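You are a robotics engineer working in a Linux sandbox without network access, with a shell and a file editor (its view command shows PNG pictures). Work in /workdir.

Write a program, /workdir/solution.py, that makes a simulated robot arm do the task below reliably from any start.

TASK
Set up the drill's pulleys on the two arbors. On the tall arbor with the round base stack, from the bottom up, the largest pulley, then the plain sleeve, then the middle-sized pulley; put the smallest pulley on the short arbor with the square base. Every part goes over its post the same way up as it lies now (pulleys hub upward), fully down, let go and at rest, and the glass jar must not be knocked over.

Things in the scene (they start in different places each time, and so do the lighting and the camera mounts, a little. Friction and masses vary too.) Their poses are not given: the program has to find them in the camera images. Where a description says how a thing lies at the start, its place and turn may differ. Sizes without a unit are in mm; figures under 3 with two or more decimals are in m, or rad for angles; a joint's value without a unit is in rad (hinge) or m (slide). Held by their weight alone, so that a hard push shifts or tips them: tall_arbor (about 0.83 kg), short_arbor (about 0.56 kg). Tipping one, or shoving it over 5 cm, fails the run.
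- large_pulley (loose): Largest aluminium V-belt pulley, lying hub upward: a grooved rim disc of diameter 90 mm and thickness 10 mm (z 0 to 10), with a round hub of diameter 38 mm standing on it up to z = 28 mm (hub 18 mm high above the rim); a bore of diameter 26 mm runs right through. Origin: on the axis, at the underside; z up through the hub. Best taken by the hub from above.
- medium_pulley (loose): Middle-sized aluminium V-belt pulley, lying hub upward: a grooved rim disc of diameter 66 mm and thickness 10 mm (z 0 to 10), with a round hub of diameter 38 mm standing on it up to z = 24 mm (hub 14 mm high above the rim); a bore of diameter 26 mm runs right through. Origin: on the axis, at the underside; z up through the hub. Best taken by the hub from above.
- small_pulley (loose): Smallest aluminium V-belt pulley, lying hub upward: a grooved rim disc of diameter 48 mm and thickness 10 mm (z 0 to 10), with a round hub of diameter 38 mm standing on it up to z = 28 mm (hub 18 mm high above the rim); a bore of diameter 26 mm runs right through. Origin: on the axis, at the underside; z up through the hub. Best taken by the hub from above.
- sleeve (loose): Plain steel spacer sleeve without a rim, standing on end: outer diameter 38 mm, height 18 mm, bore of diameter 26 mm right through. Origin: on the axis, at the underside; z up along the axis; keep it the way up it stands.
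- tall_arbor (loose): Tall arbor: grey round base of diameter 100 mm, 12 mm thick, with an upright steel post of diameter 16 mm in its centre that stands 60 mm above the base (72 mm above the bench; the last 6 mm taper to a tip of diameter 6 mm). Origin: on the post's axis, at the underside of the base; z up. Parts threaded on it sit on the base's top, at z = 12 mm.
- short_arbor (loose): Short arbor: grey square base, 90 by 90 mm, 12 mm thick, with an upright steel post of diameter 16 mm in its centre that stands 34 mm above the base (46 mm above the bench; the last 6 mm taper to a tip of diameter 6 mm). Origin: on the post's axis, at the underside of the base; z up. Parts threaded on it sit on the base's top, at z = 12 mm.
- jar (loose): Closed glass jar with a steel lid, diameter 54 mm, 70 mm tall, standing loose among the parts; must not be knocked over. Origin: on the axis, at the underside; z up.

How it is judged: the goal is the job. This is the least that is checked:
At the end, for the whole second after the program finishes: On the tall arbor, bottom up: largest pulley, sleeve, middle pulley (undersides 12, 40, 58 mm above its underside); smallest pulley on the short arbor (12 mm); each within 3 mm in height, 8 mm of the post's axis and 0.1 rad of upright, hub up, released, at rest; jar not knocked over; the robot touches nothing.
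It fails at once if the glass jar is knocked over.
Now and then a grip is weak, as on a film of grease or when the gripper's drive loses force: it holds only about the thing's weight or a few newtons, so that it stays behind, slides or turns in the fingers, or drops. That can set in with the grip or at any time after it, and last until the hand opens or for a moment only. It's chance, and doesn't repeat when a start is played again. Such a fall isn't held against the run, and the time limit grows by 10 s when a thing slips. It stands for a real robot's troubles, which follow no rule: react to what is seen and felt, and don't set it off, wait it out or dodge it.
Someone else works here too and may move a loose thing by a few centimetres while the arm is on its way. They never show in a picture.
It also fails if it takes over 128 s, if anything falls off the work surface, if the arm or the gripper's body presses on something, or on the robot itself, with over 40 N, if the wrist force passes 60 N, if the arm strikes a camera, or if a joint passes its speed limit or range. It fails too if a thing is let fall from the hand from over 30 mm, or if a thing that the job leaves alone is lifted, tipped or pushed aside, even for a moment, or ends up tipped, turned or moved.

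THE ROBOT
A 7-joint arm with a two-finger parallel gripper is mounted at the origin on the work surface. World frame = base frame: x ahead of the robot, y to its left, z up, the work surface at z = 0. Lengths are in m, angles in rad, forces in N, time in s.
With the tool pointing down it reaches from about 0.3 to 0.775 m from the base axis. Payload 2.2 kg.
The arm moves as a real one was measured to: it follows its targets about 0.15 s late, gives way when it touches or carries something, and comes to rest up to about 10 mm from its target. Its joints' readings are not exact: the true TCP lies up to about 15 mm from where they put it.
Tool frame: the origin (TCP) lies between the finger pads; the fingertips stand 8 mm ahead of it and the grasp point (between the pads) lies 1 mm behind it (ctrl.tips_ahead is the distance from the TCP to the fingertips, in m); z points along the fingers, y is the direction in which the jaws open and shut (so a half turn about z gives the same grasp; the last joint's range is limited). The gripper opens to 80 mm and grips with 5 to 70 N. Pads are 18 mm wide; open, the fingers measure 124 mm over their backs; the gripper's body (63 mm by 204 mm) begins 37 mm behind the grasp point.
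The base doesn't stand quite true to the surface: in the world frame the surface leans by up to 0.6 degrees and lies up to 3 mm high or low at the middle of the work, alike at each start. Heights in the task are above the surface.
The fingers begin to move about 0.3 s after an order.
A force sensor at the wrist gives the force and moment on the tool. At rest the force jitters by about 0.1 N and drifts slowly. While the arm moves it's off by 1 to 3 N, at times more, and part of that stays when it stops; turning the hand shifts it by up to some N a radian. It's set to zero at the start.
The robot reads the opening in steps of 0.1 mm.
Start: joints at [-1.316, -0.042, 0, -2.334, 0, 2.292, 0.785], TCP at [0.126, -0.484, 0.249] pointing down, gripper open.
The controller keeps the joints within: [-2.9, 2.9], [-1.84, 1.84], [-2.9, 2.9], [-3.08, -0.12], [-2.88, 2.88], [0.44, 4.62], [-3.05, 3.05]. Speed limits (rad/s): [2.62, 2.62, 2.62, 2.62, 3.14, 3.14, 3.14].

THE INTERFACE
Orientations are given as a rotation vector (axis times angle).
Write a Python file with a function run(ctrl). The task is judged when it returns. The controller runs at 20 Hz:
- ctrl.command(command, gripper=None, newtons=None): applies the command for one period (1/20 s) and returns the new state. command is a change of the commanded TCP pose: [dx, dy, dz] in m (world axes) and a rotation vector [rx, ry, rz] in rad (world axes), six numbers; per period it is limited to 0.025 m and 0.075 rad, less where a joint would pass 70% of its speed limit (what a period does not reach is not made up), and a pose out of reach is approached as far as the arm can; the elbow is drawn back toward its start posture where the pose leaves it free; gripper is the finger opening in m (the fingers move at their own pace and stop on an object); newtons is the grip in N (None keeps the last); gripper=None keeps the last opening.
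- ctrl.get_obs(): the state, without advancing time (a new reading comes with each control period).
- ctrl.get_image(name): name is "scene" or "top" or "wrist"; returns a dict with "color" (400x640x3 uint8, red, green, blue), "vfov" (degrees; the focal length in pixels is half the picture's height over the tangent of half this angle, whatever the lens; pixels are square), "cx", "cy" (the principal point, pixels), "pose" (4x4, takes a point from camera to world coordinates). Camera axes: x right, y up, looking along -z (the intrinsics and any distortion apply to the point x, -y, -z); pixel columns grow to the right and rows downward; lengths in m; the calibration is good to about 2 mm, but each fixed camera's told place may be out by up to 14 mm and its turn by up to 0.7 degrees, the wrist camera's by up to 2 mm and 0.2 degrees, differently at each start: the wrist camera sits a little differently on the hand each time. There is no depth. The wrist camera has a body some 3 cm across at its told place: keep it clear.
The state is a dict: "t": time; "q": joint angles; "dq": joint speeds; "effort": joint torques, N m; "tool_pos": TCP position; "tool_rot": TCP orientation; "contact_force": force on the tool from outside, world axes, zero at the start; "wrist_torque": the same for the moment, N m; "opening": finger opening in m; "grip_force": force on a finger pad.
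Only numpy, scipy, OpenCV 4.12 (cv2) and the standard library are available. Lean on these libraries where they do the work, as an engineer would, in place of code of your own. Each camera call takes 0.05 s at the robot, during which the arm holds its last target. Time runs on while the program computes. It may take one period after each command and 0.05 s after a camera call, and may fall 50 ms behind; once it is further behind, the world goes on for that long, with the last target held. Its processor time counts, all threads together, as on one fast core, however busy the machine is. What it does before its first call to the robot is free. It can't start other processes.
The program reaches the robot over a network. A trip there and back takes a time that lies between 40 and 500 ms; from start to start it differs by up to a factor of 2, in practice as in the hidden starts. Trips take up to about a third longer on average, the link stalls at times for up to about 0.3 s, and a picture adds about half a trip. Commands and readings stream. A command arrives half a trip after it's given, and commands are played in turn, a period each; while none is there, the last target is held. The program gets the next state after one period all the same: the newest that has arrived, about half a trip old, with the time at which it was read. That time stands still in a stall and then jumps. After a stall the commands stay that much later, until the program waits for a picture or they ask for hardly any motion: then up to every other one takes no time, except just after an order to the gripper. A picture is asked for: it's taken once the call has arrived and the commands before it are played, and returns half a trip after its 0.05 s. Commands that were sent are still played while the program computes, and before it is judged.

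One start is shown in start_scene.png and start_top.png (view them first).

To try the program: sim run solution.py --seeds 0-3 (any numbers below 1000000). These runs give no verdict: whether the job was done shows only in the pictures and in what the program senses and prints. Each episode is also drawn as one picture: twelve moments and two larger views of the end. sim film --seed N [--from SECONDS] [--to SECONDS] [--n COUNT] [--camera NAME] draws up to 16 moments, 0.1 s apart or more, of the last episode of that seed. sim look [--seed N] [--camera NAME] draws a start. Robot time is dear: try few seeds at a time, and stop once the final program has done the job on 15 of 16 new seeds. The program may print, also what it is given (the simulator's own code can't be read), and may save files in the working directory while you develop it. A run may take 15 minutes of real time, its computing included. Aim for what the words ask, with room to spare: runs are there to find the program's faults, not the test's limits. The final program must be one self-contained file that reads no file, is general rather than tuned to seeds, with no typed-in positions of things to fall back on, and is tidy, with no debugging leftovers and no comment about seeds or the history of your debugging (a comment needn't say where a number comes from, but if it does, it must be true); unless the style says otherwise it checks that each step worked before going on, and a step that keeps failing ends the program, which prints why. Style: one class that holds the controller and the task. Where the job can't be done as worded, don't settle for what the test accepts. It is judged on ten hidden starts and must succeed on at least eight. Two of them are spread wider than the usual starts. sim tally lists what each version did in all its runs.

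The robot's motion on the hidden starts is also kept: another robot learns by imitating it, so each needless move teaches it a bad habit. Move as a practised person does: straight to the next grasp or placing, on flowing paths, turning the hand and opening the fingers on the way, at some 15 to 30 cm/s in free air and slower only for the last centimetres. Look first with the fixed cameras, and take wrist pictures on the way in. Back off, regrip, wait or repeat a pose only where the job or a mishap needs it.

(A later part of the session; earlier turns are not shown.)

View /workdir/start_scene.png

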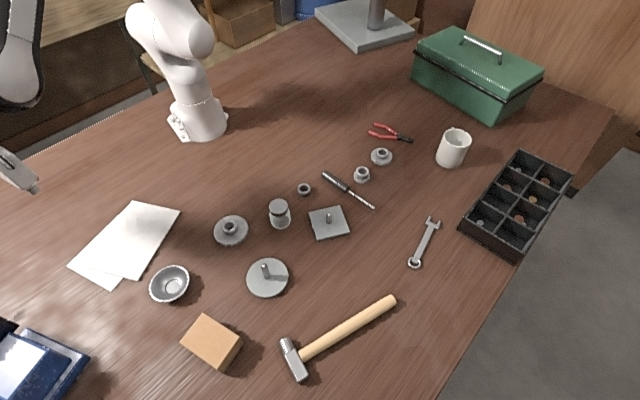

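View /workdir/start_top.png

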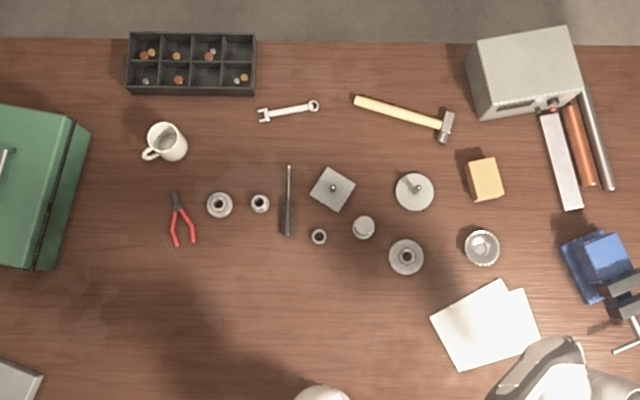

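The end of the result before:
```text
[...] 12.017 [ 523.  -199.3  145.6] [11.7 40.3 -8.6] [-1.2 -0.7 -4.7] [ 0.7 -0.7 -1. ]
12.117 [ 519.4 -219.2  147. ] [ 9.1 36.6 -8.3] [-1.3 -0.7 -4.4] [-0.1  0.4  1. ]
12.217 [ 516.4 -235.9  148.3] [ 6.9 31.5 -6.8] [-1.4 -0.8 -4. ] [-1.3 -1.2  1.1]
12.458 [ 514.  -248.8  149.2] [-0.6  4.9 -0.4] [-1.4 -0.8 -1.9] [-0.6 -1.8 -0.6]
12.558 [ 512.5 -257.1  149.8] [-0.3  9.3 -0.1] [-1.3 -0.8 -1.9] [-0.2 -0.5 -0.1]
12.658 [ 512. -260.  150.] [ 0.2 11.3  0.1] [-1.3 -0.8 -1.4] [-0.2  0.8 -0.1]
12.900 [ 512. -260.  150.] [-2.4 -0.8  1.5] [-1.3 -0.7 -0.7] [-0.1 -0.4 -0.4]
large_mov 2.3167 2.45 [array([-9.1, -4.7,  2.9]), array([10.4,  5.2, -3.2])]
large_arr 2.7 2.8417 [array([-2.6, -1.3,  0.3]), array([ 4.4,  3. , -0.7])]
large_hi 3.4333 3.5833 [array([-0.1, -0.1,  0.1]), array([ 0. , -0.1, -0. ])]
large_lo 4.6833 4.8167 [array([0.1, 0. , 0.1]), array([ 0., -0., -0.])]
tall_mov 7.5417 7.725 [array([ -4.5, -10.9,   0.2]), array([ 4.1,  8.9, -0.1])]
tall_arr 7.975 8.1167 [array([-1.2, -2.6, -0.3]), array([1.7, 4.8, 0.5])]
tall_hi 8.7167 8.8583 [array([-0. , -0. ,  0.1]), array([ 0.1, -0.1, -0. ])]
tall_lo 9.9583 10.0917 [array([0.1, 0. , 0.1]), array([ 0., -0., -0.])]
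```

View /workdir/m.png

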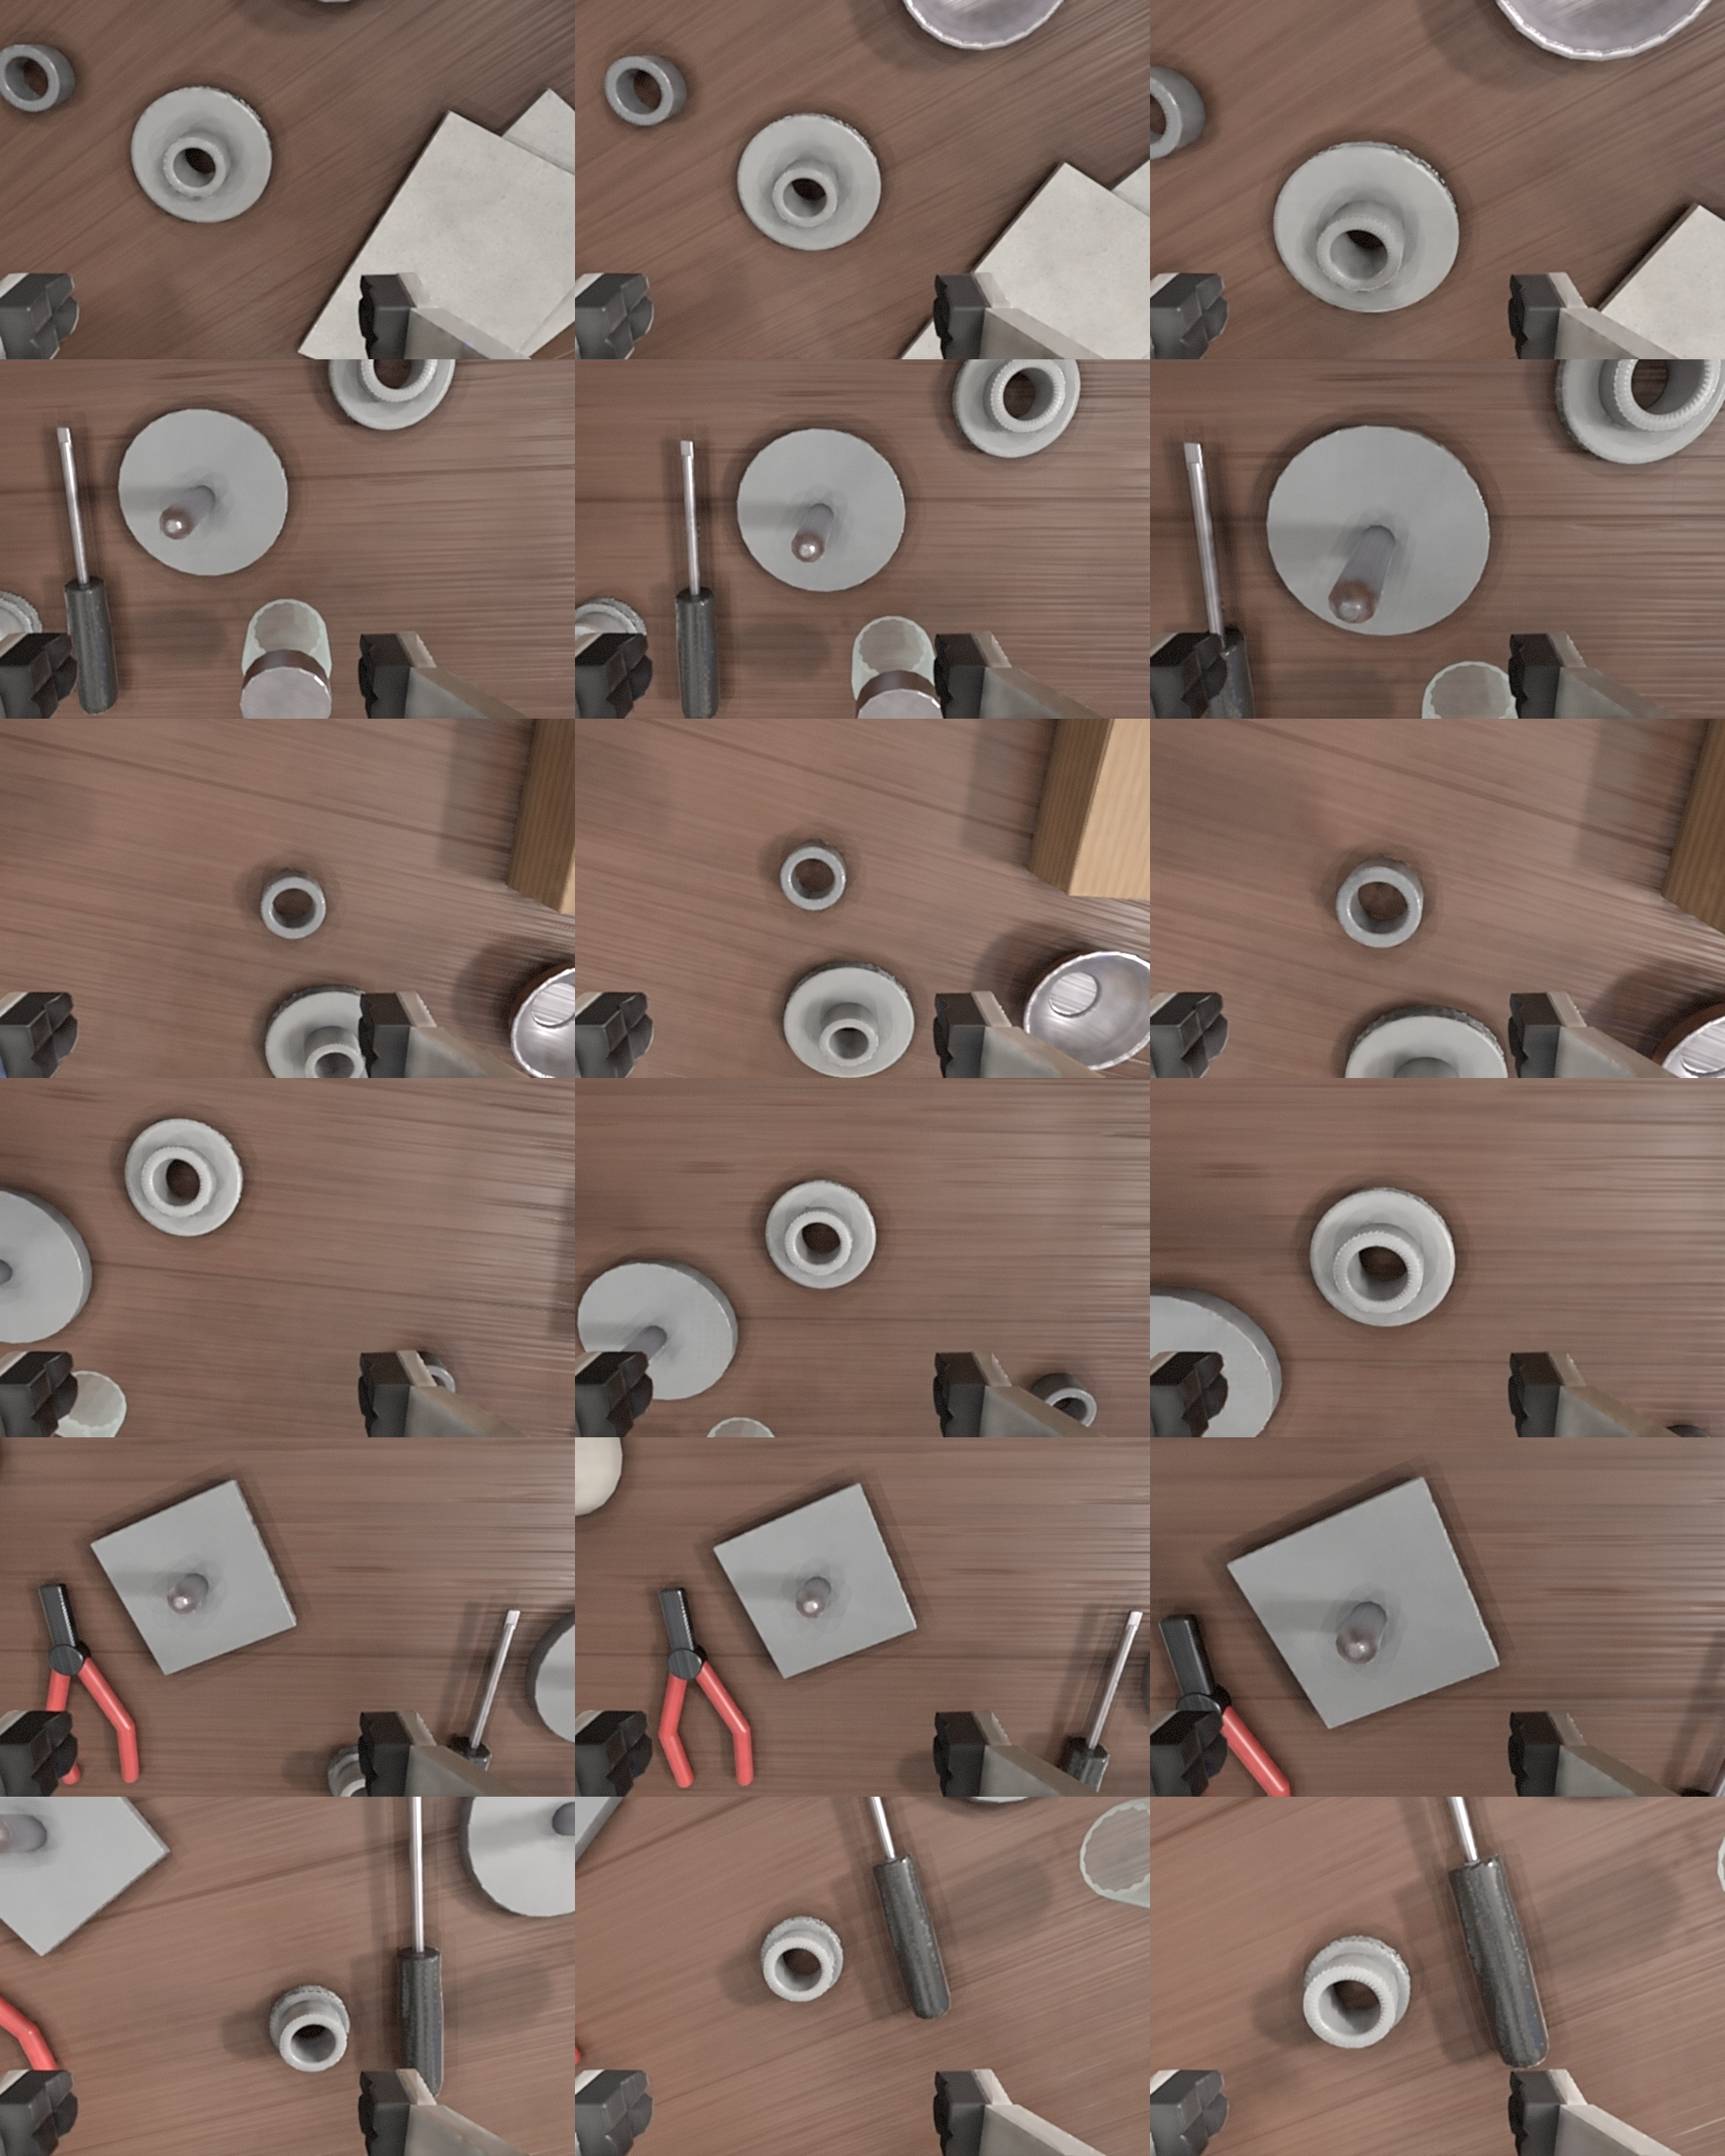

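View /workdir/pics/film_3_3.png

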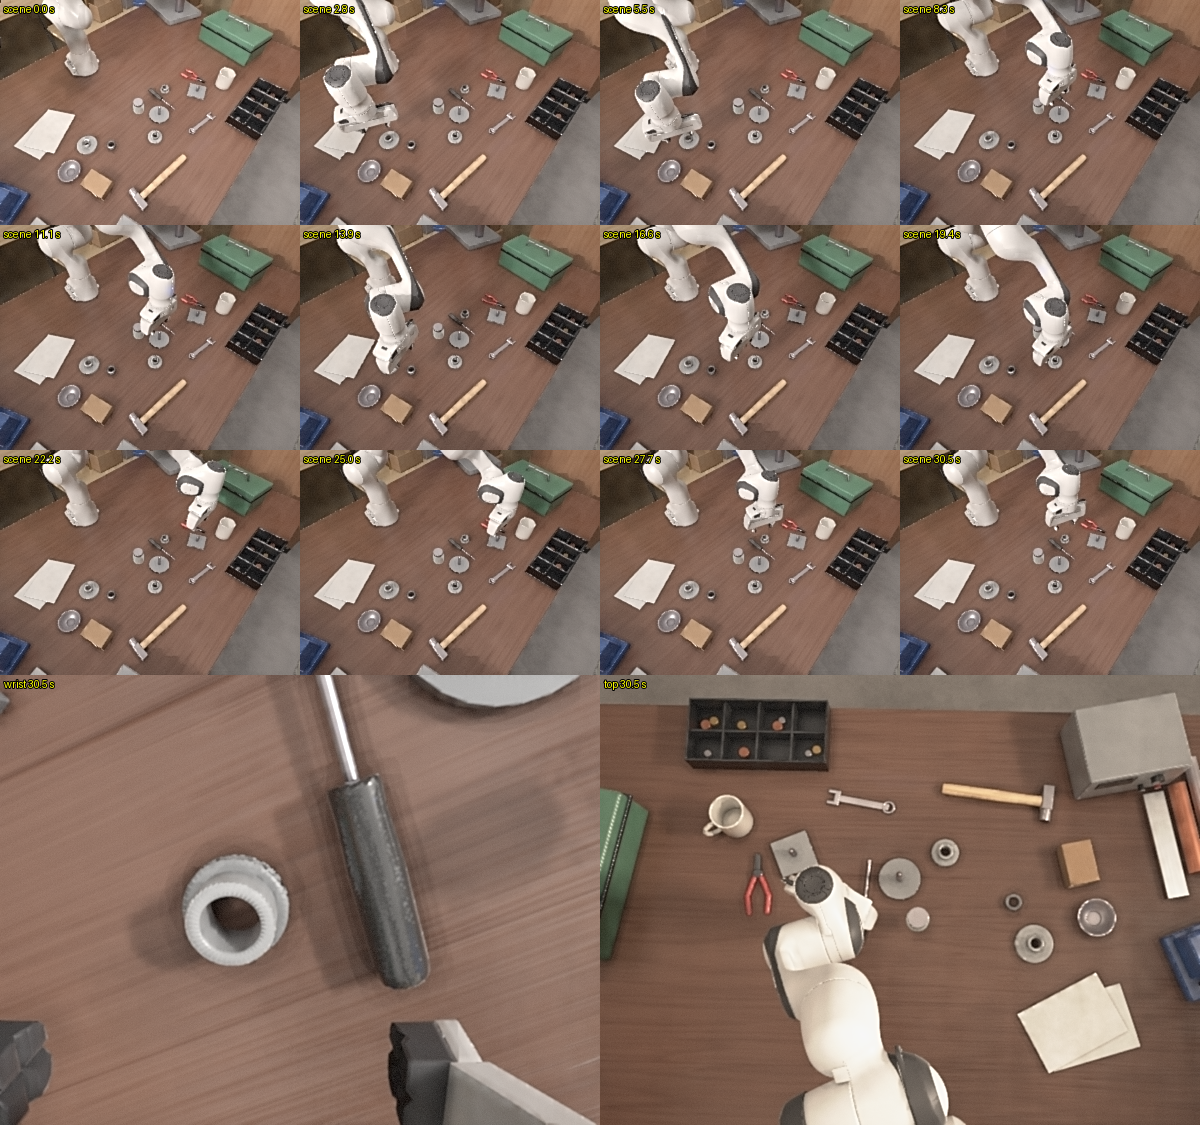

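```bash
cd /workdir; cat > ident.py <<'E'
import pickle,numpy as np
from scipy.spatial.transform import Rotation as R
from scipy.optimize import least_squares
np.set_printoptions(precision=3,suppress=True,linewidth=200)
log,pics,D=pickle.load(open('data/e_4833.pkl','rb'))
DH=[(0,.333,0),(0,0,-1),(0,.316,1),(.0825,0,1),(-.0825,.384,-1),(0,0,1),(.088,0,1)]
def fk(q):
    T=np.eye(4);Z=[];O=[]
    for (a,d,al),t in zip(DH,q):
        ca,sa=np.cos(al*np.pi/2),np.sin(al*np.pi/2);c,s=np.cos(t),np.sin(t)
        T=T@np.array([[c,-s,0,a],[s*ca,c*ca,-sa,-sa*d],[s*sa,c*sa,ca,ca*d],[0,0,0,1]]);Z.append(T[:3,2]);O.append(T[:3,3])
    p=T[:3,3]+T[:3,2]*.2104
    return p,np.vstack([np.cross(Z,p-np.array(O)).T,np.array(Z).T])
print([ (fk(o['q'])[0]-o['tool_pos'])*1e3 for o in log[::100]])
t=np.array([o['t'] for o in log]);q=np.array([o['q'] for o in log]);dq=np.array([o['dq'] for o in log])
E=np.array([np.r_[o['cmd']-o['tool_pos'],(R.from_rotvec(o['cmdR'])*R.from_rotvec(o['tool_rot']).inv()).as_rotvec()] for o in log])
J=np.array([fk(x)[1] for x in q])
eq=np.array([np.linalg.pinv(j)@e for j,e in zip(J,E)])
for i in list(range(40,110,2))+list(range(150,200,2)): print('%.2f'%t[i],eq[i]*1e3,dq[i])
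ddq=np.gradient(dq,t,axis=0)
for v0 in (.005,.02,.05):
  A=np.concatenate([J*np.tanh(dq/v0)[:,None],J*dq[:,None],J*ddq[:,None]],2); w=np.array([1,1,1,.2,.2,.2])
  m=(abs(dq).max(1)>.05)&(np.r_[0,np.diff(t)]<.07)
  x=np.linalg.lstsq((A[m]*w[:,None]).reshape(-1,21),(E[m]*w).ravel(),rcond=None)[0]
  print(v0,x.reshape(3,7),((E-A@x)[m]).std(0)*1e3, (E-.19*np.einsum('nij,nj->ni',J,dq))[m].std(0)*1e3)
E
python3 ident.py
```

```text
[array([ 0.   , -0.001,  0.8  ]), array([-0.   ,  0.003,  0.8  ]), array([-0.01 ,  0.019,  0.8  ]), array([ 0.015, -0.005,  0.8  ]), array([ 0.009, -0.001,  0.8  ])]
2.65 [ 11.183  30.862   3.69   26.69  -28.156  14.612 -16.153] [ 0.009  0.053 -0.002  0.057 -0.029  0.    -0.088]
2.89 [  2.553  17.618  -4.449  13.868 -22.826  14.388  -9.554] [ 0.067  0.044 -0.     0.037 -0.    -0.001  0.   ]
2.99 [  0.948  14.684  -5.611  11.658 -21.771  14.36   -9.375] [ 0.011  0.013 -0.019  0.011 -0.001 -0.    -0.02 ]
3.09 [  2.245  14.112  -4.431  11.071 -20.628  14.461  -7.124] [ 0.022 -0.    -0.053  0.005 -0.     0.001 -0.033]
3.19 [  3.14   13.853  -3.073  10.618 -18.627  14.589  -5.764] [ 0.054  0.001 -0.065  0.004  0.001 -0.001 -0.019]
3.29 [  2.581  13.524  -2.443  10.35  -16.187  14.711  -6.476] [ 0.074  0.    -0.068  0.003  0.    -0.001 -0.003]
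3.39 [  1.385  13.166  -2.1    10.098 -13.51   14.829  -8.164] [ 0.078  0.001 -0.069  0.001 -0.     0.001 -0.001]
3.63 [ -0.013  15.612  -1.031   9.063  -8.583  18.649 -10.232] [ 0.049 -0.001 -0.051  0.002 -0.001 -0.001 -0.006]
3.73 [  1.671  37.144  -3.706   6.478 -15.019  42.378  -5.472] [ 0.023 -0.    -0.021 -0.002  0.    -0.001 -0.001]
3.83 [  4.354  68.135  -7.713   2.933 -25.084  77.249   1.627] [ 0.047  0.054 -0.052 -0.     0.002  0.043  0.001]
3.93 [  7.057  88.666 -11.434   1.537 -33.533 100.646   7.394] [ 0.08   0.218 -0.087 -0.01  -0.     0.203  0.001]
4.03 [  9.406  83.076 -13.772   6.071 -36.766  93.89    9.385] [ 0.094  0.373 -0.109 -0.015 -0.     0.349  0.001]
4.13 [  9.965  48.135 -12.699  10.349 -32.393  58.426   6.738] [ 0.09   0.4   -0.111  0.001 -0.015  0.377 -0.   ]
4.23 [  9.407  14.684 -10.277  11.431 -26.523  25.053   4.02 ] [ 0.071  0.252 -0.085  0.013 -0.008  0.245 -0.001]
4.33 [  8.277  -0.161  -8.495   8.336 -23.016  11.384   1.823] [ 0.057  0.042 -0.054  0.04   0.     0.039  0.   ]
4.43 [  6.662  -0.816  -7.438   3.482 -20.528  11.041   0.022] [ 0.049 -0.001 -0.04   0.055 -0.     0.001 -0.   ]
4.53 [  5.153  -0.932  -6.536   0.043 -18.268  11.17   -1.59 ] [ 0.047  0.    -0.042  0.014 -0.001  0.001  0.001]
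4.63 [  3.961  -1.097  -5.382  -0.295 -16.032  11.281  -3.151] [ 0.044 -0.002 -0.044  0.001  0.001  0.    -0.001]
5.14 [ 0.527 -3.815 -1.692 -0.635 -9.27   9.488 -7.877] [ 0.001 -0.002 -0.001 -0.    -0.    -0.    -0.001]
5.24 [ -1.102 -19.282   0.676  -2.134  -5.764  -4.392 -10.275] [ 0.001 -0.    -0.001  0.001 -0.001  0.    -0.001]
5.34 [ -3.696 -42.55    4.284  -5.29   -0.185 -25.323 -13.861] [ 0.012 -0.002 -0.012  0.025 -0.     0.001 -0.006]
5.44 [ -6.291 -62.071   7.669 -10.237   5.798 -46.327 -17.082] [ 0.014 -0.079 -0.012  0.029  0.001  0.    -0.013]
5.54 [ -7.677 -63.098   9.43  -11.418  10.417 -60.095 -19.071] [ 0.015 -0.188 -0.01   0.001  0.    -0.051 -0.014]
5.64 [ -6.889 -43.256   9.2   -10.552  12.037 -49.386 -18.805] [ 0.018 -0.233 -0.01  -0.     0.    -0.188 -0.01 ]
5.74 [ -2.068 -25.359  11.189 -14.123  11.633 -29.898 -15.984] [ 0.029 -0.165 -0.02   0.     0.013 -0.163 -0.011]
5.83 [  6.163 -21.71   15.938 -21.68    9.302 -17.782 -10.682] [ 0.046 -0.051 -0.013 -0.019  0.014 -0.054 -0.008]
5.94 [ 14.877 -28.72   21.361 -29.193   6.753 -13.764  -4.101] [ 0.099  0.     0.001 -0.053  0.006 -0.     0.   ]
6.04 [ 23.033 -38.574  26.29  -37.31    4.963 -10.649   3.784] [ 0.176 -0.002 -0.    -0.048  0.008  0.001  0.001]
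6.14 [ 30.336 -47.146  30.186 -45.434   3.739  -7.742  12.763] [ 0.24  -0.04   0.006 -0.064  0.01   0.001 -0.   ]
6.24 [ 37.173 -51.122  32.642 -49.798   2.063  -5.702  23.55 ] [ 0.25  -0.083  0.062 -0.097  0.008  0.001  0.016]
6.34 [ 42.722 -50.519  34.554 -49.156  -0.286  -4.884  31.625] [ 0.262 -0.106  0.105 -0.115 -0.    -0.     0.09 ]
6.44 [ 47.098 -46.949  36.149 -44.432  -3.391  -5.555  36.531] [ 0.281 -0.105  0.126 -0.113 -0.     0.001  0.125]
6.54 [ 50.738 -41.718  37.188 -36.902  -7.061  -7.749  40.262] [ 0.303 -0.09   0.138 -0.092 -0.     0.001  0.143]
6.64 [ 53.764 -35.563  37.503 -27.558 -11.273 -11.545  43.446] [ 0.322 -0.068  0.143 -0.063  0.    -0.     0.155]
6.74 [ 56.062 -28.759  36.784 -16.99  -16.148 -16.908  46.215] [ 0.337 -0.043  0.146 -0.028  0.001 -0.     0.162]
9.31 [ 15.208  82.932 -15.932  17.892 -31.132  75.578  28.474] [ 0.098  0.328 -0.112  0.001 -0.001  0.221 -0.001]
9.41 [ 14.915  51.487 -14.226  21.133 -25.854  48.27   24.827] [ 0.094  0.364 -0.112  0.006 -0.001  0.319 -0.001]
9.51 [ 13.911  19.171 -11.613  19.218 -20.292  20.34   21.19 ] [ 0.076  0.255 -0.087  0.058 -0.     0.199 -0.   ]
9.61 [ 12.338   3.022  -9.513  12.268 -16.471   9.907  18.66 ] [ 0.058  0.062 -0.056  0.069 -0.001  0.021  0.   ]
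9.71 [ 10.626   1.709  -8.216   6.529 -13.861   9.88   16.832] [ 0.05  -0.005 -0.042  0.05  -0.001  0.002  0.001]
9.81 [  8.996   1.563  -7.201   3.119 -11.529   9.998  15.208] [ 0.047 -0.    -0.043  0.013 -0.    -0.001 -0.   ]
9.91 [ 7.617  1.375 -5.909  2.793 -9.139 10.098 13.539] [ 0.046  0.001 -0.046 -0.001  0.001  0.001 -0.   ]
10.42 [ 3.636 -1.289 -1.752  2.48  -1.819  8.408  8.532] [ 0.     0.001 -0.    -0.001 -0.001  0.001 -0.001]
10.52 [  2.055 -16.01    0.564   1.021   1.409  -4.776   6.302] [ 0.    -0.002 -0.001  0.001 -0.002 -0.002 -0.   ]
10.62 [ -0.573 -38.186   4.112  -2.223   6.544 -24.653   2.731] [ 0.013 -0.    -0.012  0.029 -0.    -0.001  0.001]
10.72 [ -3.371 -57.502   7.572  -7.901  11.957 -44.607  -1.044] [ 0.017 -0.067 -0.013  0.036 -0.001  0.001 -0.   ]
10.82 [ -4.89  -59.163   9.269  -9.811  15.351 -57.887  -4.008] [ 0.016 -0.176 -0.012  0.001  0.023 -0.037 -0.001]
10.92 [ -5.622 -40.522   7.905  -8.961  14.118 -48.371  -7.648] [ 0.025 -0.222 -0.014 -0.     0.042 -0.177  0.   ]
11.02 [-14.316 -23.989   5.475 -12.578  13.415 -29.781 -26.09 ] [ 0.033 -0.158 -0.024 -0.001  0.035 -0.158 -0.001]
11.12 [-30.67  -21.153   3.565 -20.186  15.619 -17.484 -59.455] [ 0.017 -0.041 -0.047 -0.019  0.013 -0.047 -0.022]
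11.22 [-49.006 -29.253   3.325 -27.966  20.278 -13.951 -96.514] [-0.    -0.    -0.129 -0.044  0.026 -0.    -0.186]
11.32 [ -65.03   -39.156    4.241  -35.333   26.     -11.452 -129.394] [-0.042 -0.009 -0.18  -0.037  0.048  0.    -0.348]
11.42 [ -76.902  -45.868    4.756  -40.729   30.144  -10.162 -155.446] [-0.17  -0.05  -0.144 -0.051  0.051  0.001 -0.484]
11.52 [ -84.045  -46.761    4.727  -40.645   32.53   -10.894 -174.363] [-0.266 -0.083 -0.119 -0.071  0.054  0.001 -0.597]
11.62 [ -87.752  -42.98     4.271  -34.915   33.946  -13.798 -187.366] [-0.319 -0.092 -0.11  -0.074  0.056  0.001 -0.677]
11.72 [ -89.305  -36.728    3.647  -25.393   34.884  -18.75  -195.438] [-0.344 -0.079 -0.107 -0.055  0.057  0.    -0.726]
11.82 [ -89.052  -29.547    3.265  -14.096   35.453  -25.295 -198.646] [-0.354 -0.05  -0.106 -0.018  0.057 -0.008 -0.757]
11.92 [ -86.62   -22.024    3.374   -1.976   35.499  -31.887 -196.355] [-0.359 -0.034 -0.102 -0.001  0.055 -0.013 -0.767]
12.02 [ -81.934  -13.182    4.003   12.925   35.143  -40.056 -188.644] [-0.354 -0.026 -0.095  0.005  0.052 -0.01  -0.751]
12.12 [ -75.072   -4.587    5.111   26.093   34.408  -46.843 -175.463] [-0.336  0.002 -0.082  0.068  0.046 -0.045 -0.71 ]
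 ** On entry to DLASCL parameter number  4 had an illegal value
 ** On entry to DLASCL parameter number  4 had an illegal value
numpy/lib/_function_base_impl.py:1309: RuntimeWarning: divide by zero encountered in divide
  a = -(dx2) / (dx1 * (dx1 + dx2))
numpy/lib/_function_base_impl.py:1310: RuntimeWarning: divide by zero encountered in divide
  b = (dx2 - dx1) / (dx1 * dx2)
numpy/lib/_function_base_impl.py:1311: RuntimeWarning: divide by zero encountered in divide
  c = dx1 / (dx2 * (dx1 + dx2))
numpy/lib/_function_base_impl.py:1317: RuntimeWarning: invalid value encountered in add
  out[tuple(slice1)] = a * f[tuple(slice2)] + b * f[tuple(slice3)] \
Traceback (most recent call last):
  File "/workdir/ident.py", line 24, in <module>
    x=np.linalg.lstsq((A[m]*w[:,None]).reshape(-1,21),(E[m]*w).ravel(),rcond=None)[0]
      ~~~~~~~~~~~~~~~^^^^^^^^^^^^^^^^^^^^^^^^^^^^^^^^^^^^^^^^^^^^^^^^^^^^^^^^^^^^^
numpy.linalg.LinAlgError: SVD did not converge in Linear Least Squares
```

```bash
cd /workdir; cat > vis.py <<'E'
from types import SimpleNamespace as Record

import cv2
import numpy as np
from scipy.spatial.transform import Rotation

# ---------------------------------------------------------------- the things
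# A solid is (radius, bottom, top); the square base's "radius" is half its side.
BORE, HUB = 0.013, 0.019


def shape(solids, bore=False, post=0.0, square=False):
    top = max(post, solids[-1][2])
    return Record(solids=solids, bore=bore, post=post, square=square, top=top,
                  radius=solids[0][0] * (np.sqrt(2) if square else 1))


SHAPES = {
    "large_pulley": shape([(0.045, 0, 0.010), (HUB, 0.010, 0.028)], bore=True),
    "medium_pulley": shape([(0.033, 0, 0.010), (HUB, 0.010, 0.024)], bore=True),
    "small_pulley": shape([(0.024, 0, 0.010), (HUB, 0.010, 0.028)], bore=True),
    "sleeve": shape([(HUB, 0, 0.018)], bore=True),
    "tall_arbor": shape([(0.050, 0, 0.012)], post=0.072),
    "short_arbor": shape([(0.045, 0, 0.012)], post=0.046, square=True),
    "jar": shape([(0.027, 0, 0.070)]),
}


def ring(radius, z, square=False, count=48):
    angle = np.arange(count) * 2 * np.pi / count
    xy = np.c_[np.cos(angle), np.sin(angle)]
    if square:
        xy /= np.abs(xy).max(axis=1, keepdims=True)
    return np.c_[radius * xy, np.full(count, z)]


def prism(radius, bottom, top, square=False):
    return np.vstack([ring(radius, bottom, square), ring(radius, top, square)])


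def pose_of(position, rotvec=(0, 0, 0)):
    pose = np.eye(4)
    pose[:3, :3] = Rotation.from_rotvec(rotvec).as_matrix()
    pose[:3, 3] = position
    return pose


def carry(pose, points):
    return points @ pose[:3, :3].T + pose[:3, 3]


def tilt_of(pose):
    return np.arccos(np.clip(pose[2, 2], -1, 1))


def bodies(form, pose):
    """The corner points of each convex piece of a thing, its post last."""
    pieces = [prism(*solid, form.square) for solid in form.solids]
    if form.post:
        pieces.append(prism(0.0085, form.solids[-1][2], form.post))
    return [carry(pose, piece) for piece in pieces]


# ---------------------------------------------------------------- vision
def make_view(image):
    """A picture as two layers: 'warmth' (high on wood, low on metal) and log brightness."""
    rgb = cv2.GaussianBlur(image["color"].astype(np.float32), (0, 0), 0.7) + 8
    layers = cv2.merge([cv2.log(rgb[..., 0] / rgb[..., 2]), cv2.log(rgb[..., 1].copy())])
    height, width = layers.shape[:2]
    return Record(layers=layers, pose=image["pose"], eye=image["pose"][:3, 3],
                  centre=np.array([image["cx"], image["cy"]]),
                  focal=height / 2 / np.tan(np.radians(image["vfov"]) / 2),
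                  clear=np.ones((height, width), np.uint8))


def project(view, points):
    local = (points - view.eye) @ view.pose[:3, :3]
    depth = np.maximum(-local[..., 2:], 0.01)
    return view.centre + view.focal * local[..., :2] * (1, -1) / depth


def sample(layer, pixels):
    """A layer's values at a two-dimensional array of pixels; zero outside the picture."""
    return cv2.remap(layer, pixels.astype(np.float32), None, cv2.INTER_LINEAR)


def unhidden(view, pieces):
    """The mask of the view's pixels that the given convex pieces leave clear."""
    mask = view.clear.copy()
    for piece in pieces:
        hull = cv2.convexHull(np.round(project(view, piece)).astype(np.int32))
        cv2.fillConvexPoly(mask, hull, 0)
    return mask


def outline(view, form, pose, count):
    """Points on a thing's silhouette and round its bore: their places in the world, their
    normals in the picture (pointing away from the metal), and which are on the bore."""
    pieces = bodies(form, pose)
    hulls = [cv2.convexHull(project(view, p).astype(np.float32), returnPoints=False)[:, 0]
             for p in pieces]
    loops = [piece[hull] for piece, hull in zip(pieces, hulls)]
    polygons = [project(view, loop).astype(np.float32) for loop in loops]
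    loops = loops[:len(form.solids)]
    if form.bore:
        loops.append(carry(pose, ring(BORE, form.top)))
    points, normals, inner = [], [], []
    for index, loop in enumerate(loops):
        is_bore = index == len(form.solids)
        loop = np.vstack([loop, loop[:1]])
        pixels = project(view, loop)
        arc = np.r_[0, np.cumsum(np.linalg.norm(np.diff(pixels, axis=0), axis=1))]
        n = count // 2 if index else count
        at = (np.arange(n) + 0.5) * arc[-1] / n
        spots = np.column_stack([np.interp(at, arc, column) for column in loop.T])
        along = np.diff(pixels, axis=0)[np.searchsorted(arc, at) - 1]
        normal = along[:, ::-1] * (1, -1) / np.linalg.norm(along, axis=1, keepdims=True)
        uv = project(view, spots)
        normal *= np.sign(np.sum(normal * (uv - uv.mean(axis=0)))) * (-1 if is_bore else 1)
        others = [] if is_bore else polygons[:index] + polygons[index + 1:]
        keep = [all(cv2.pointPolygonTest(other, tuple(p), False) < 0 for other in others)
                for p in uv + normal]
        points.append(spots[keep])
        normals.append(normal[keep])
        inner.append(np.full(sum(keep), is_bore))
    return np.vstack(points), np.vstack(normals), np.concatenate(inner)


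def edge_strength(rise, inner):
    """How much a change of the two layers along an outline's normal looks like its edge."""
    warmth, light = rise[..., 0], rise[..., 1]
    return np.where(inner, 0.4 * np.maximum(-light, -0.5 * light * -1), warmth + 0.1 * np.abs(light))


def search(view, form, pose, mask, reach, step):
    """The best few sideways shifts of a thing by how well its outline meets edges."""
    points, normals, inner = outline(view, form, pose, 40)
    ticks = np.arange(-reach, reach + step / 2, step)
    shifts = np.stack(np.meshgrid(ticks, ticks, [0.0], indexing="ij"), -1).reshape(-1, 3)
    pixels = project(view, points + shifts[:, None])
    gap = normals * max(1.3, step * view.focal / np.linalg.norm(pose[:3, 3] - view.eye))
    seen = sample(mask, pixels + gap) & sample(mask, pixels - gap)
    rise = sample(view.layers, pixels + gap) - sample(view.layers, pixels - gap)
    votes = np.clip(edge_strength(rise, inner) / 0.2, -1, 1)
    score = ((votes * seen).sum(axis=1) / (seen.sum(axis=1) + 0.2 * len(points)))
    score = score.reshape(len(ticks), -1).astype(np.float32)
    peaks = np.flatnonzero(score == cv2.dilate(score, np.ones((5, 5))))
    best = peaks[np.argsort(-score.flat[peaks])[:3]]
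    return [(score.flat[i], pose_of(shifts[i]) @ pose) for i in best]


def refine(view, form, pose, mask, spread, windows=(0.005, 0.003, 0.002, 0.0015)):
    """Fit a thing's outline to the picture's edges. spread says how far each of the six
    pose values (place, then turn) is expected to be out; the windows are in metres."""
    change = np.zeros(6)
    start = pose
    scale = view.focal / np.linalg.norm(pose[:3, 3] - view.eye)
    for window in windows:
        points, normals, inner = outline(view, form, pose, 96)
        pixels = project(view, points)
        half = max(2.5, window * scale)
        ticks = np.arange(-half - 1, half + 1.01, 0.5)
        rays = pixels[:, None] + ticks[:, None] * normals[:, None]
        seen = sample(mask, rays).all(axis=1)
        profile = sample(view.layers, rays)
        strength = edge_strength(profile[:, 4:] - profile[:, :-4], inner[:, None])
        peak = np.clip(strength.argmax(axis=1), 1, strength.shape[1] - 2)
        before, top, after = (strength[np.arange(len(peak)), peak + k] for k in (-1, 0, 1))
        vertex = 0.5 * (after - before) / np.maximum(2 * top - before - after, 1e-6)
        miss = ticks[2:-2][peak] + 0.5 * np.clip(vertex, -1, 1)
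        found = seen & (top > 0.035)
        motion = np.empty((len(points), 6))
        for axis, unit in enumerate(np.eye(3) * 1e-4):
            for column, move in ((axis, unit), (axis + 3, np.cross(unit, points - pose[:3, 3]))):
                motion[:, column] = np.sum((project(view, points + move) - pixels) * normals, 1)
        motion *= spread / 1e-4
        step = np.zeros(6)
        for width in (half, half / 2, max(0.7, half / 5)):
            weight = found / (1 + ((miss - motion @ step) / width) ** 2) ** 2 / 2
            normal = motion.T * weight
            step = np.linalg.solve(normal @ motion + np.eye(6), normal @ miss - change)
        change += step
        pose = pose_of(start[:3, 3] + (change * spread)[:3], (change * spread)[3:])
        pose[:3, :3] = pose[:3, :3] @ start[:3, :3]
    agree = found & (np.abs(miss - motion @ step) < max(0.8, 0.0007 * scale))
    return Record(pose=pose, seen=seen.mean(), match=agree.sum() / max(seen.sum(), 20),
                  dbg=(pixels + miss[:, None] * normals, agree, seen, miss - motion @ step, inner))


def locate(view, form, guess, hiding=(), reach=0.06, spread=(0.01, 0.01, 0.01, 0, 0, 0)):
    """Find a thing near a guessed pose; the best fit is returned, however poor."""
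    mask = unhidden(view, hiding)
    spread = np.array(spread, float)
    turns = [0.0]
    if form.square:
        turns, spread[5] = [-0.2, 0.0, 0.2], 0.2
    starts = []
    for turn in turns:
        starts += search(view, form, guess @ pose_of((0, 0, 0), (0, 0, turn)), mask, reach, 0.003)
    starts.sort(key=lambda start: -start[0])
    fits = []
    for _, pose in starts[:3]:
        fits.append(refine(view, form, pose, mask, spread))
        if fits[-1].match > 0.8:
            break
    return max(fits, key=lambda fit: fit.match)


def finger_pieces(tool, opening):
    """Boxes round the two fingers, as the wrist camera sees them."""
    corners = [(x, opening / 2 + y, z) for x in (-0.012, 0.012)
               for y, z in ((-0.002, 0.010), (0.016, 0.010), (-0.002, -0.04), (0.04, -0.04))]
    return [carry(tool, np.array(corners) * (1, side, 1)) for side in (1, -1)]
E
cat > t1.py <<'E'
from vis import *
import pickle,time
np.set_printoptions(precision=1,suppress=True,linewidth=200)
log,pics,D=pickle.load(open('data/e_4833.pkl','rb'))
N={n.split('_')[0]:n for n in SHAPES}
M=np.linalg.inv(pose_of(log[0]['tool_pos'],log[0]['tool_rot']))
p=[p for p in pics if p['tag']=='tall_lo'][0];M=np.linalg.inv(pose_of(p['o1']['tool_pos'],p['o1']['tool_rot']))@p['pose']
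def draw(im,fits):
    I=im[...,::-1].copy()
    for f in fits:
      for u,a,s in zip(*f.dbg[:3]): cv2.circle(I,tuple(np.round(u).astype(int)),1,(0,255,0) if a else (0,0,255) if s else (255,0,0),-1)
    return I
O=[]
for p in pics:
    if p['name']!='wrist':continue
    k=p['tag'].split('_')[0]; t=time.time(); v=make_view(p)
    f=locate(v,SHAPES[N[k]],pose_of([*D[k][1],0],[0,0,np.radians(D[k][2])]),finger_pieces(p['pose']@np.linalg.inv(M),.08))
    t=time.time()-t
    f2=refine(v,SHAPES[N[k]],f.pose,v.clear,np.array([.01,.01,.01,.2,.2,.2*(k=='short')]))
    r,inn,a=f.dbg[3],f.dbg[4],f.dbg[1]
    print(p['tag'],f.pose[:3,3]*1e3,'%.2f %.2f %.0fms'%(f.match,f.seen,t*1e3),'rms %.2f bore %.2f'%(r[a].std(),r[a&inn].sum()/max(1,(a&inn).sum())),f2.pose[:3,3]*1e3,np.degrees(f2.pose[:2,2]))
    if p['tag'][-2:]=='lo':O.append(draw(p['color'],[f]))
cv2.imwrite('m.png',np.vstack([np.hstack(O[:3]),np.hstack(O[3:])]))
for p in pics[:2]:
    v=make_view(p)
    for k in D:
        f=locate(v,SHAPES[N[k]],pose_of([*D[k][1],0],[0,0,np.radians(D[k][2])]),reach=.03,spread=(.01,.01,0,0,0,0))
        print(p['name'],k,f.pose[:3,3]*1e3,'%.2f'%f.match)
E
python3 t1.py
```

View /workdir/m.png

```text
large_mov [ 411.9 -307.1    3.2] 0.85 1.00 21ms rms 0.40 bore 0.76 [ 411.9 -307.2    4. ] [-0.7  1.5]
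large_arr [ 412.5 -307.1    3.3] 0.77 1.00 23ms rms 0.38 bore 0.64 [ 412.6 -307.3    4.2] [-1.   1.4]
large_hi [ 412.7 -307.     3.3] 0.79 1.00 23ms rms 0.39 bore 0.65 [ 412.9 -307.2    4.2] [-1.   1.4]
large_lo [ 413.1 -305.5    2.4] 0.82 1.00 14ms rms 0.51 bore 0.83 [ 413.3 -305.6    3.1] [-0.5  1. ]
tall_mov [567.3  18.9   5.2] 0.99 1.00 11ms rms 0.34 bore 0.00 [567.3  18.9   5.6] [-0.9  0.5]
tall_arr [567.8  19.    5.6] 0.99 1.00 10ms rms 0.38 bore 0.00 [567.8  19.    5.8] [-0.7  0.1]
tall_hi [567.9  19.1   5.8] 0.94 1.00 10ms rms 0.35 bore 0.00 [567.9  19.1   6. ] [-0.7  0.2]
tall_lo [567.4  20.4   4.9] 0.95 1.00 10ms rms 0.44 bore 0.00 [567.4  20.5   5.2] [-0.9  0.3]
sleeve_mov [ 513.  -256.     3.3] 0.87 1.00 12ms rms 0.45 bore 0.45 [ 513.3 -256.1    3.5] [-1.   0.3]
sleeve_arr [ 512.7 -256.4    3.7] 0.85 1.00 12ms rms 0.41 bore 0.62 [ 512.9 -256.4    3.4] [-1.4  0.2]
sleeve_hi [ 512.5 -256.4    3.3] 0.88 1.00 12ms rms 0.43 bore 0.61 [ 512.7 -256.5    3.1] [-1.4  0.8]
sleeve_lo [ 512.8 -255.3    3.1] 0.89 1.00 13ms rms 0.51 bore 0.54 [ 513.  -255.4    3.2] [-0.9  0.7]
medium_mov [633.  -91.7   7.1] 0.84 1.00 14ms rms 0.42 bore 0.84 [633.1 -91.8   7.6] [-1.4  1.6]
medium_arr [633.6 -91.5   7.5] 0.79 1.00 23ms rms 0.44 bore 0.80 [633.7 -91.6   8.1] [-1.9  1.1]
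medium_hi [633.9 -91.6   7.9] 0.79 1.00 25ms rms 0.39 bore 0.78 [634.  -91.6   8.3] [-2.   0.9]
medium_lo [633.4 -90.3   6.3] 0.85 1.00 15ms rms 0.48 bore 0.82 [633.6 -90.4   6.8] [-1.5  0.8]
short_mov [625.4 278.6   9.8] 0.98 1.00 22ms rms 0.30 bore 0.00 [625.5 278.5  10.3] [-1.2  0.5]
short_arr [625.8 278.8  10.3] 0.99 1.00 24ms rms 0.31 bore 0.00 [625.9 278.8  10.7] [-1.1  0.1]
short_hi [625.9 278.8  10.4] 0.99 1.00 23ms rms 0.31 bore 0.00 [626.1 278.8  10.9] [-1.1  0. ]
short_lo [625.  279.9   9.3] 0.99 1.00 26ms rms 0.43 bore 0.00 [625.1 279.8   9.8] [-1.  0.]
small_mov [484.1 171.9   5.5] 0.80 1.00 26ms rms 0.50 bore 0.66 [484.3 171.8   4.5] [-3.6  0.4]
small_arr [484.2 172.4   7.3] 0.78 1.00 26ms rms 0.43 bore 0.77 [484.2 172.5   5.9] [-2.3  1. ]
small_hi [484.  172.6   7.3] 0.82 1.00 14ms rms 0.40 bore 0.73 [484.  172.8   5.9] [-2.2  0.9]
small_lo [482.9 174.    5.8] 0.87 1.00 15ms rms 0.54 bore 0.82 [483.  174.1   5. ] [-1.8  1. ]
top large [ 425.8 -331.5    0. ] 0.78
top medium [630.4 -94.8   0. ] 0.70
top small [478.1 165.9   0. ] 0.68
top sleeve [ 511.8 -260.3    0. ] 0.84
top tall [563.2  15.3   0. ] 0.97
top short [619.  274.9   0. ] 0.94
top jar [461.4 -29.8   0. ] 1.00
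scene large [ 429.8 -318.3    0. ] 0.84
scene medium [629.5 -83.6   0. ] 0.81
scene small [478.3 172.6   0. ] 0.80
scene sleeve [ 513.  -247.1    0. ] 0.59
scene tall [562.4  25.    0. ] 0.97
scene short [616.  281.5   0. ] 0.97
scene jar [466.9 -22.9   0. ] 0.78
```

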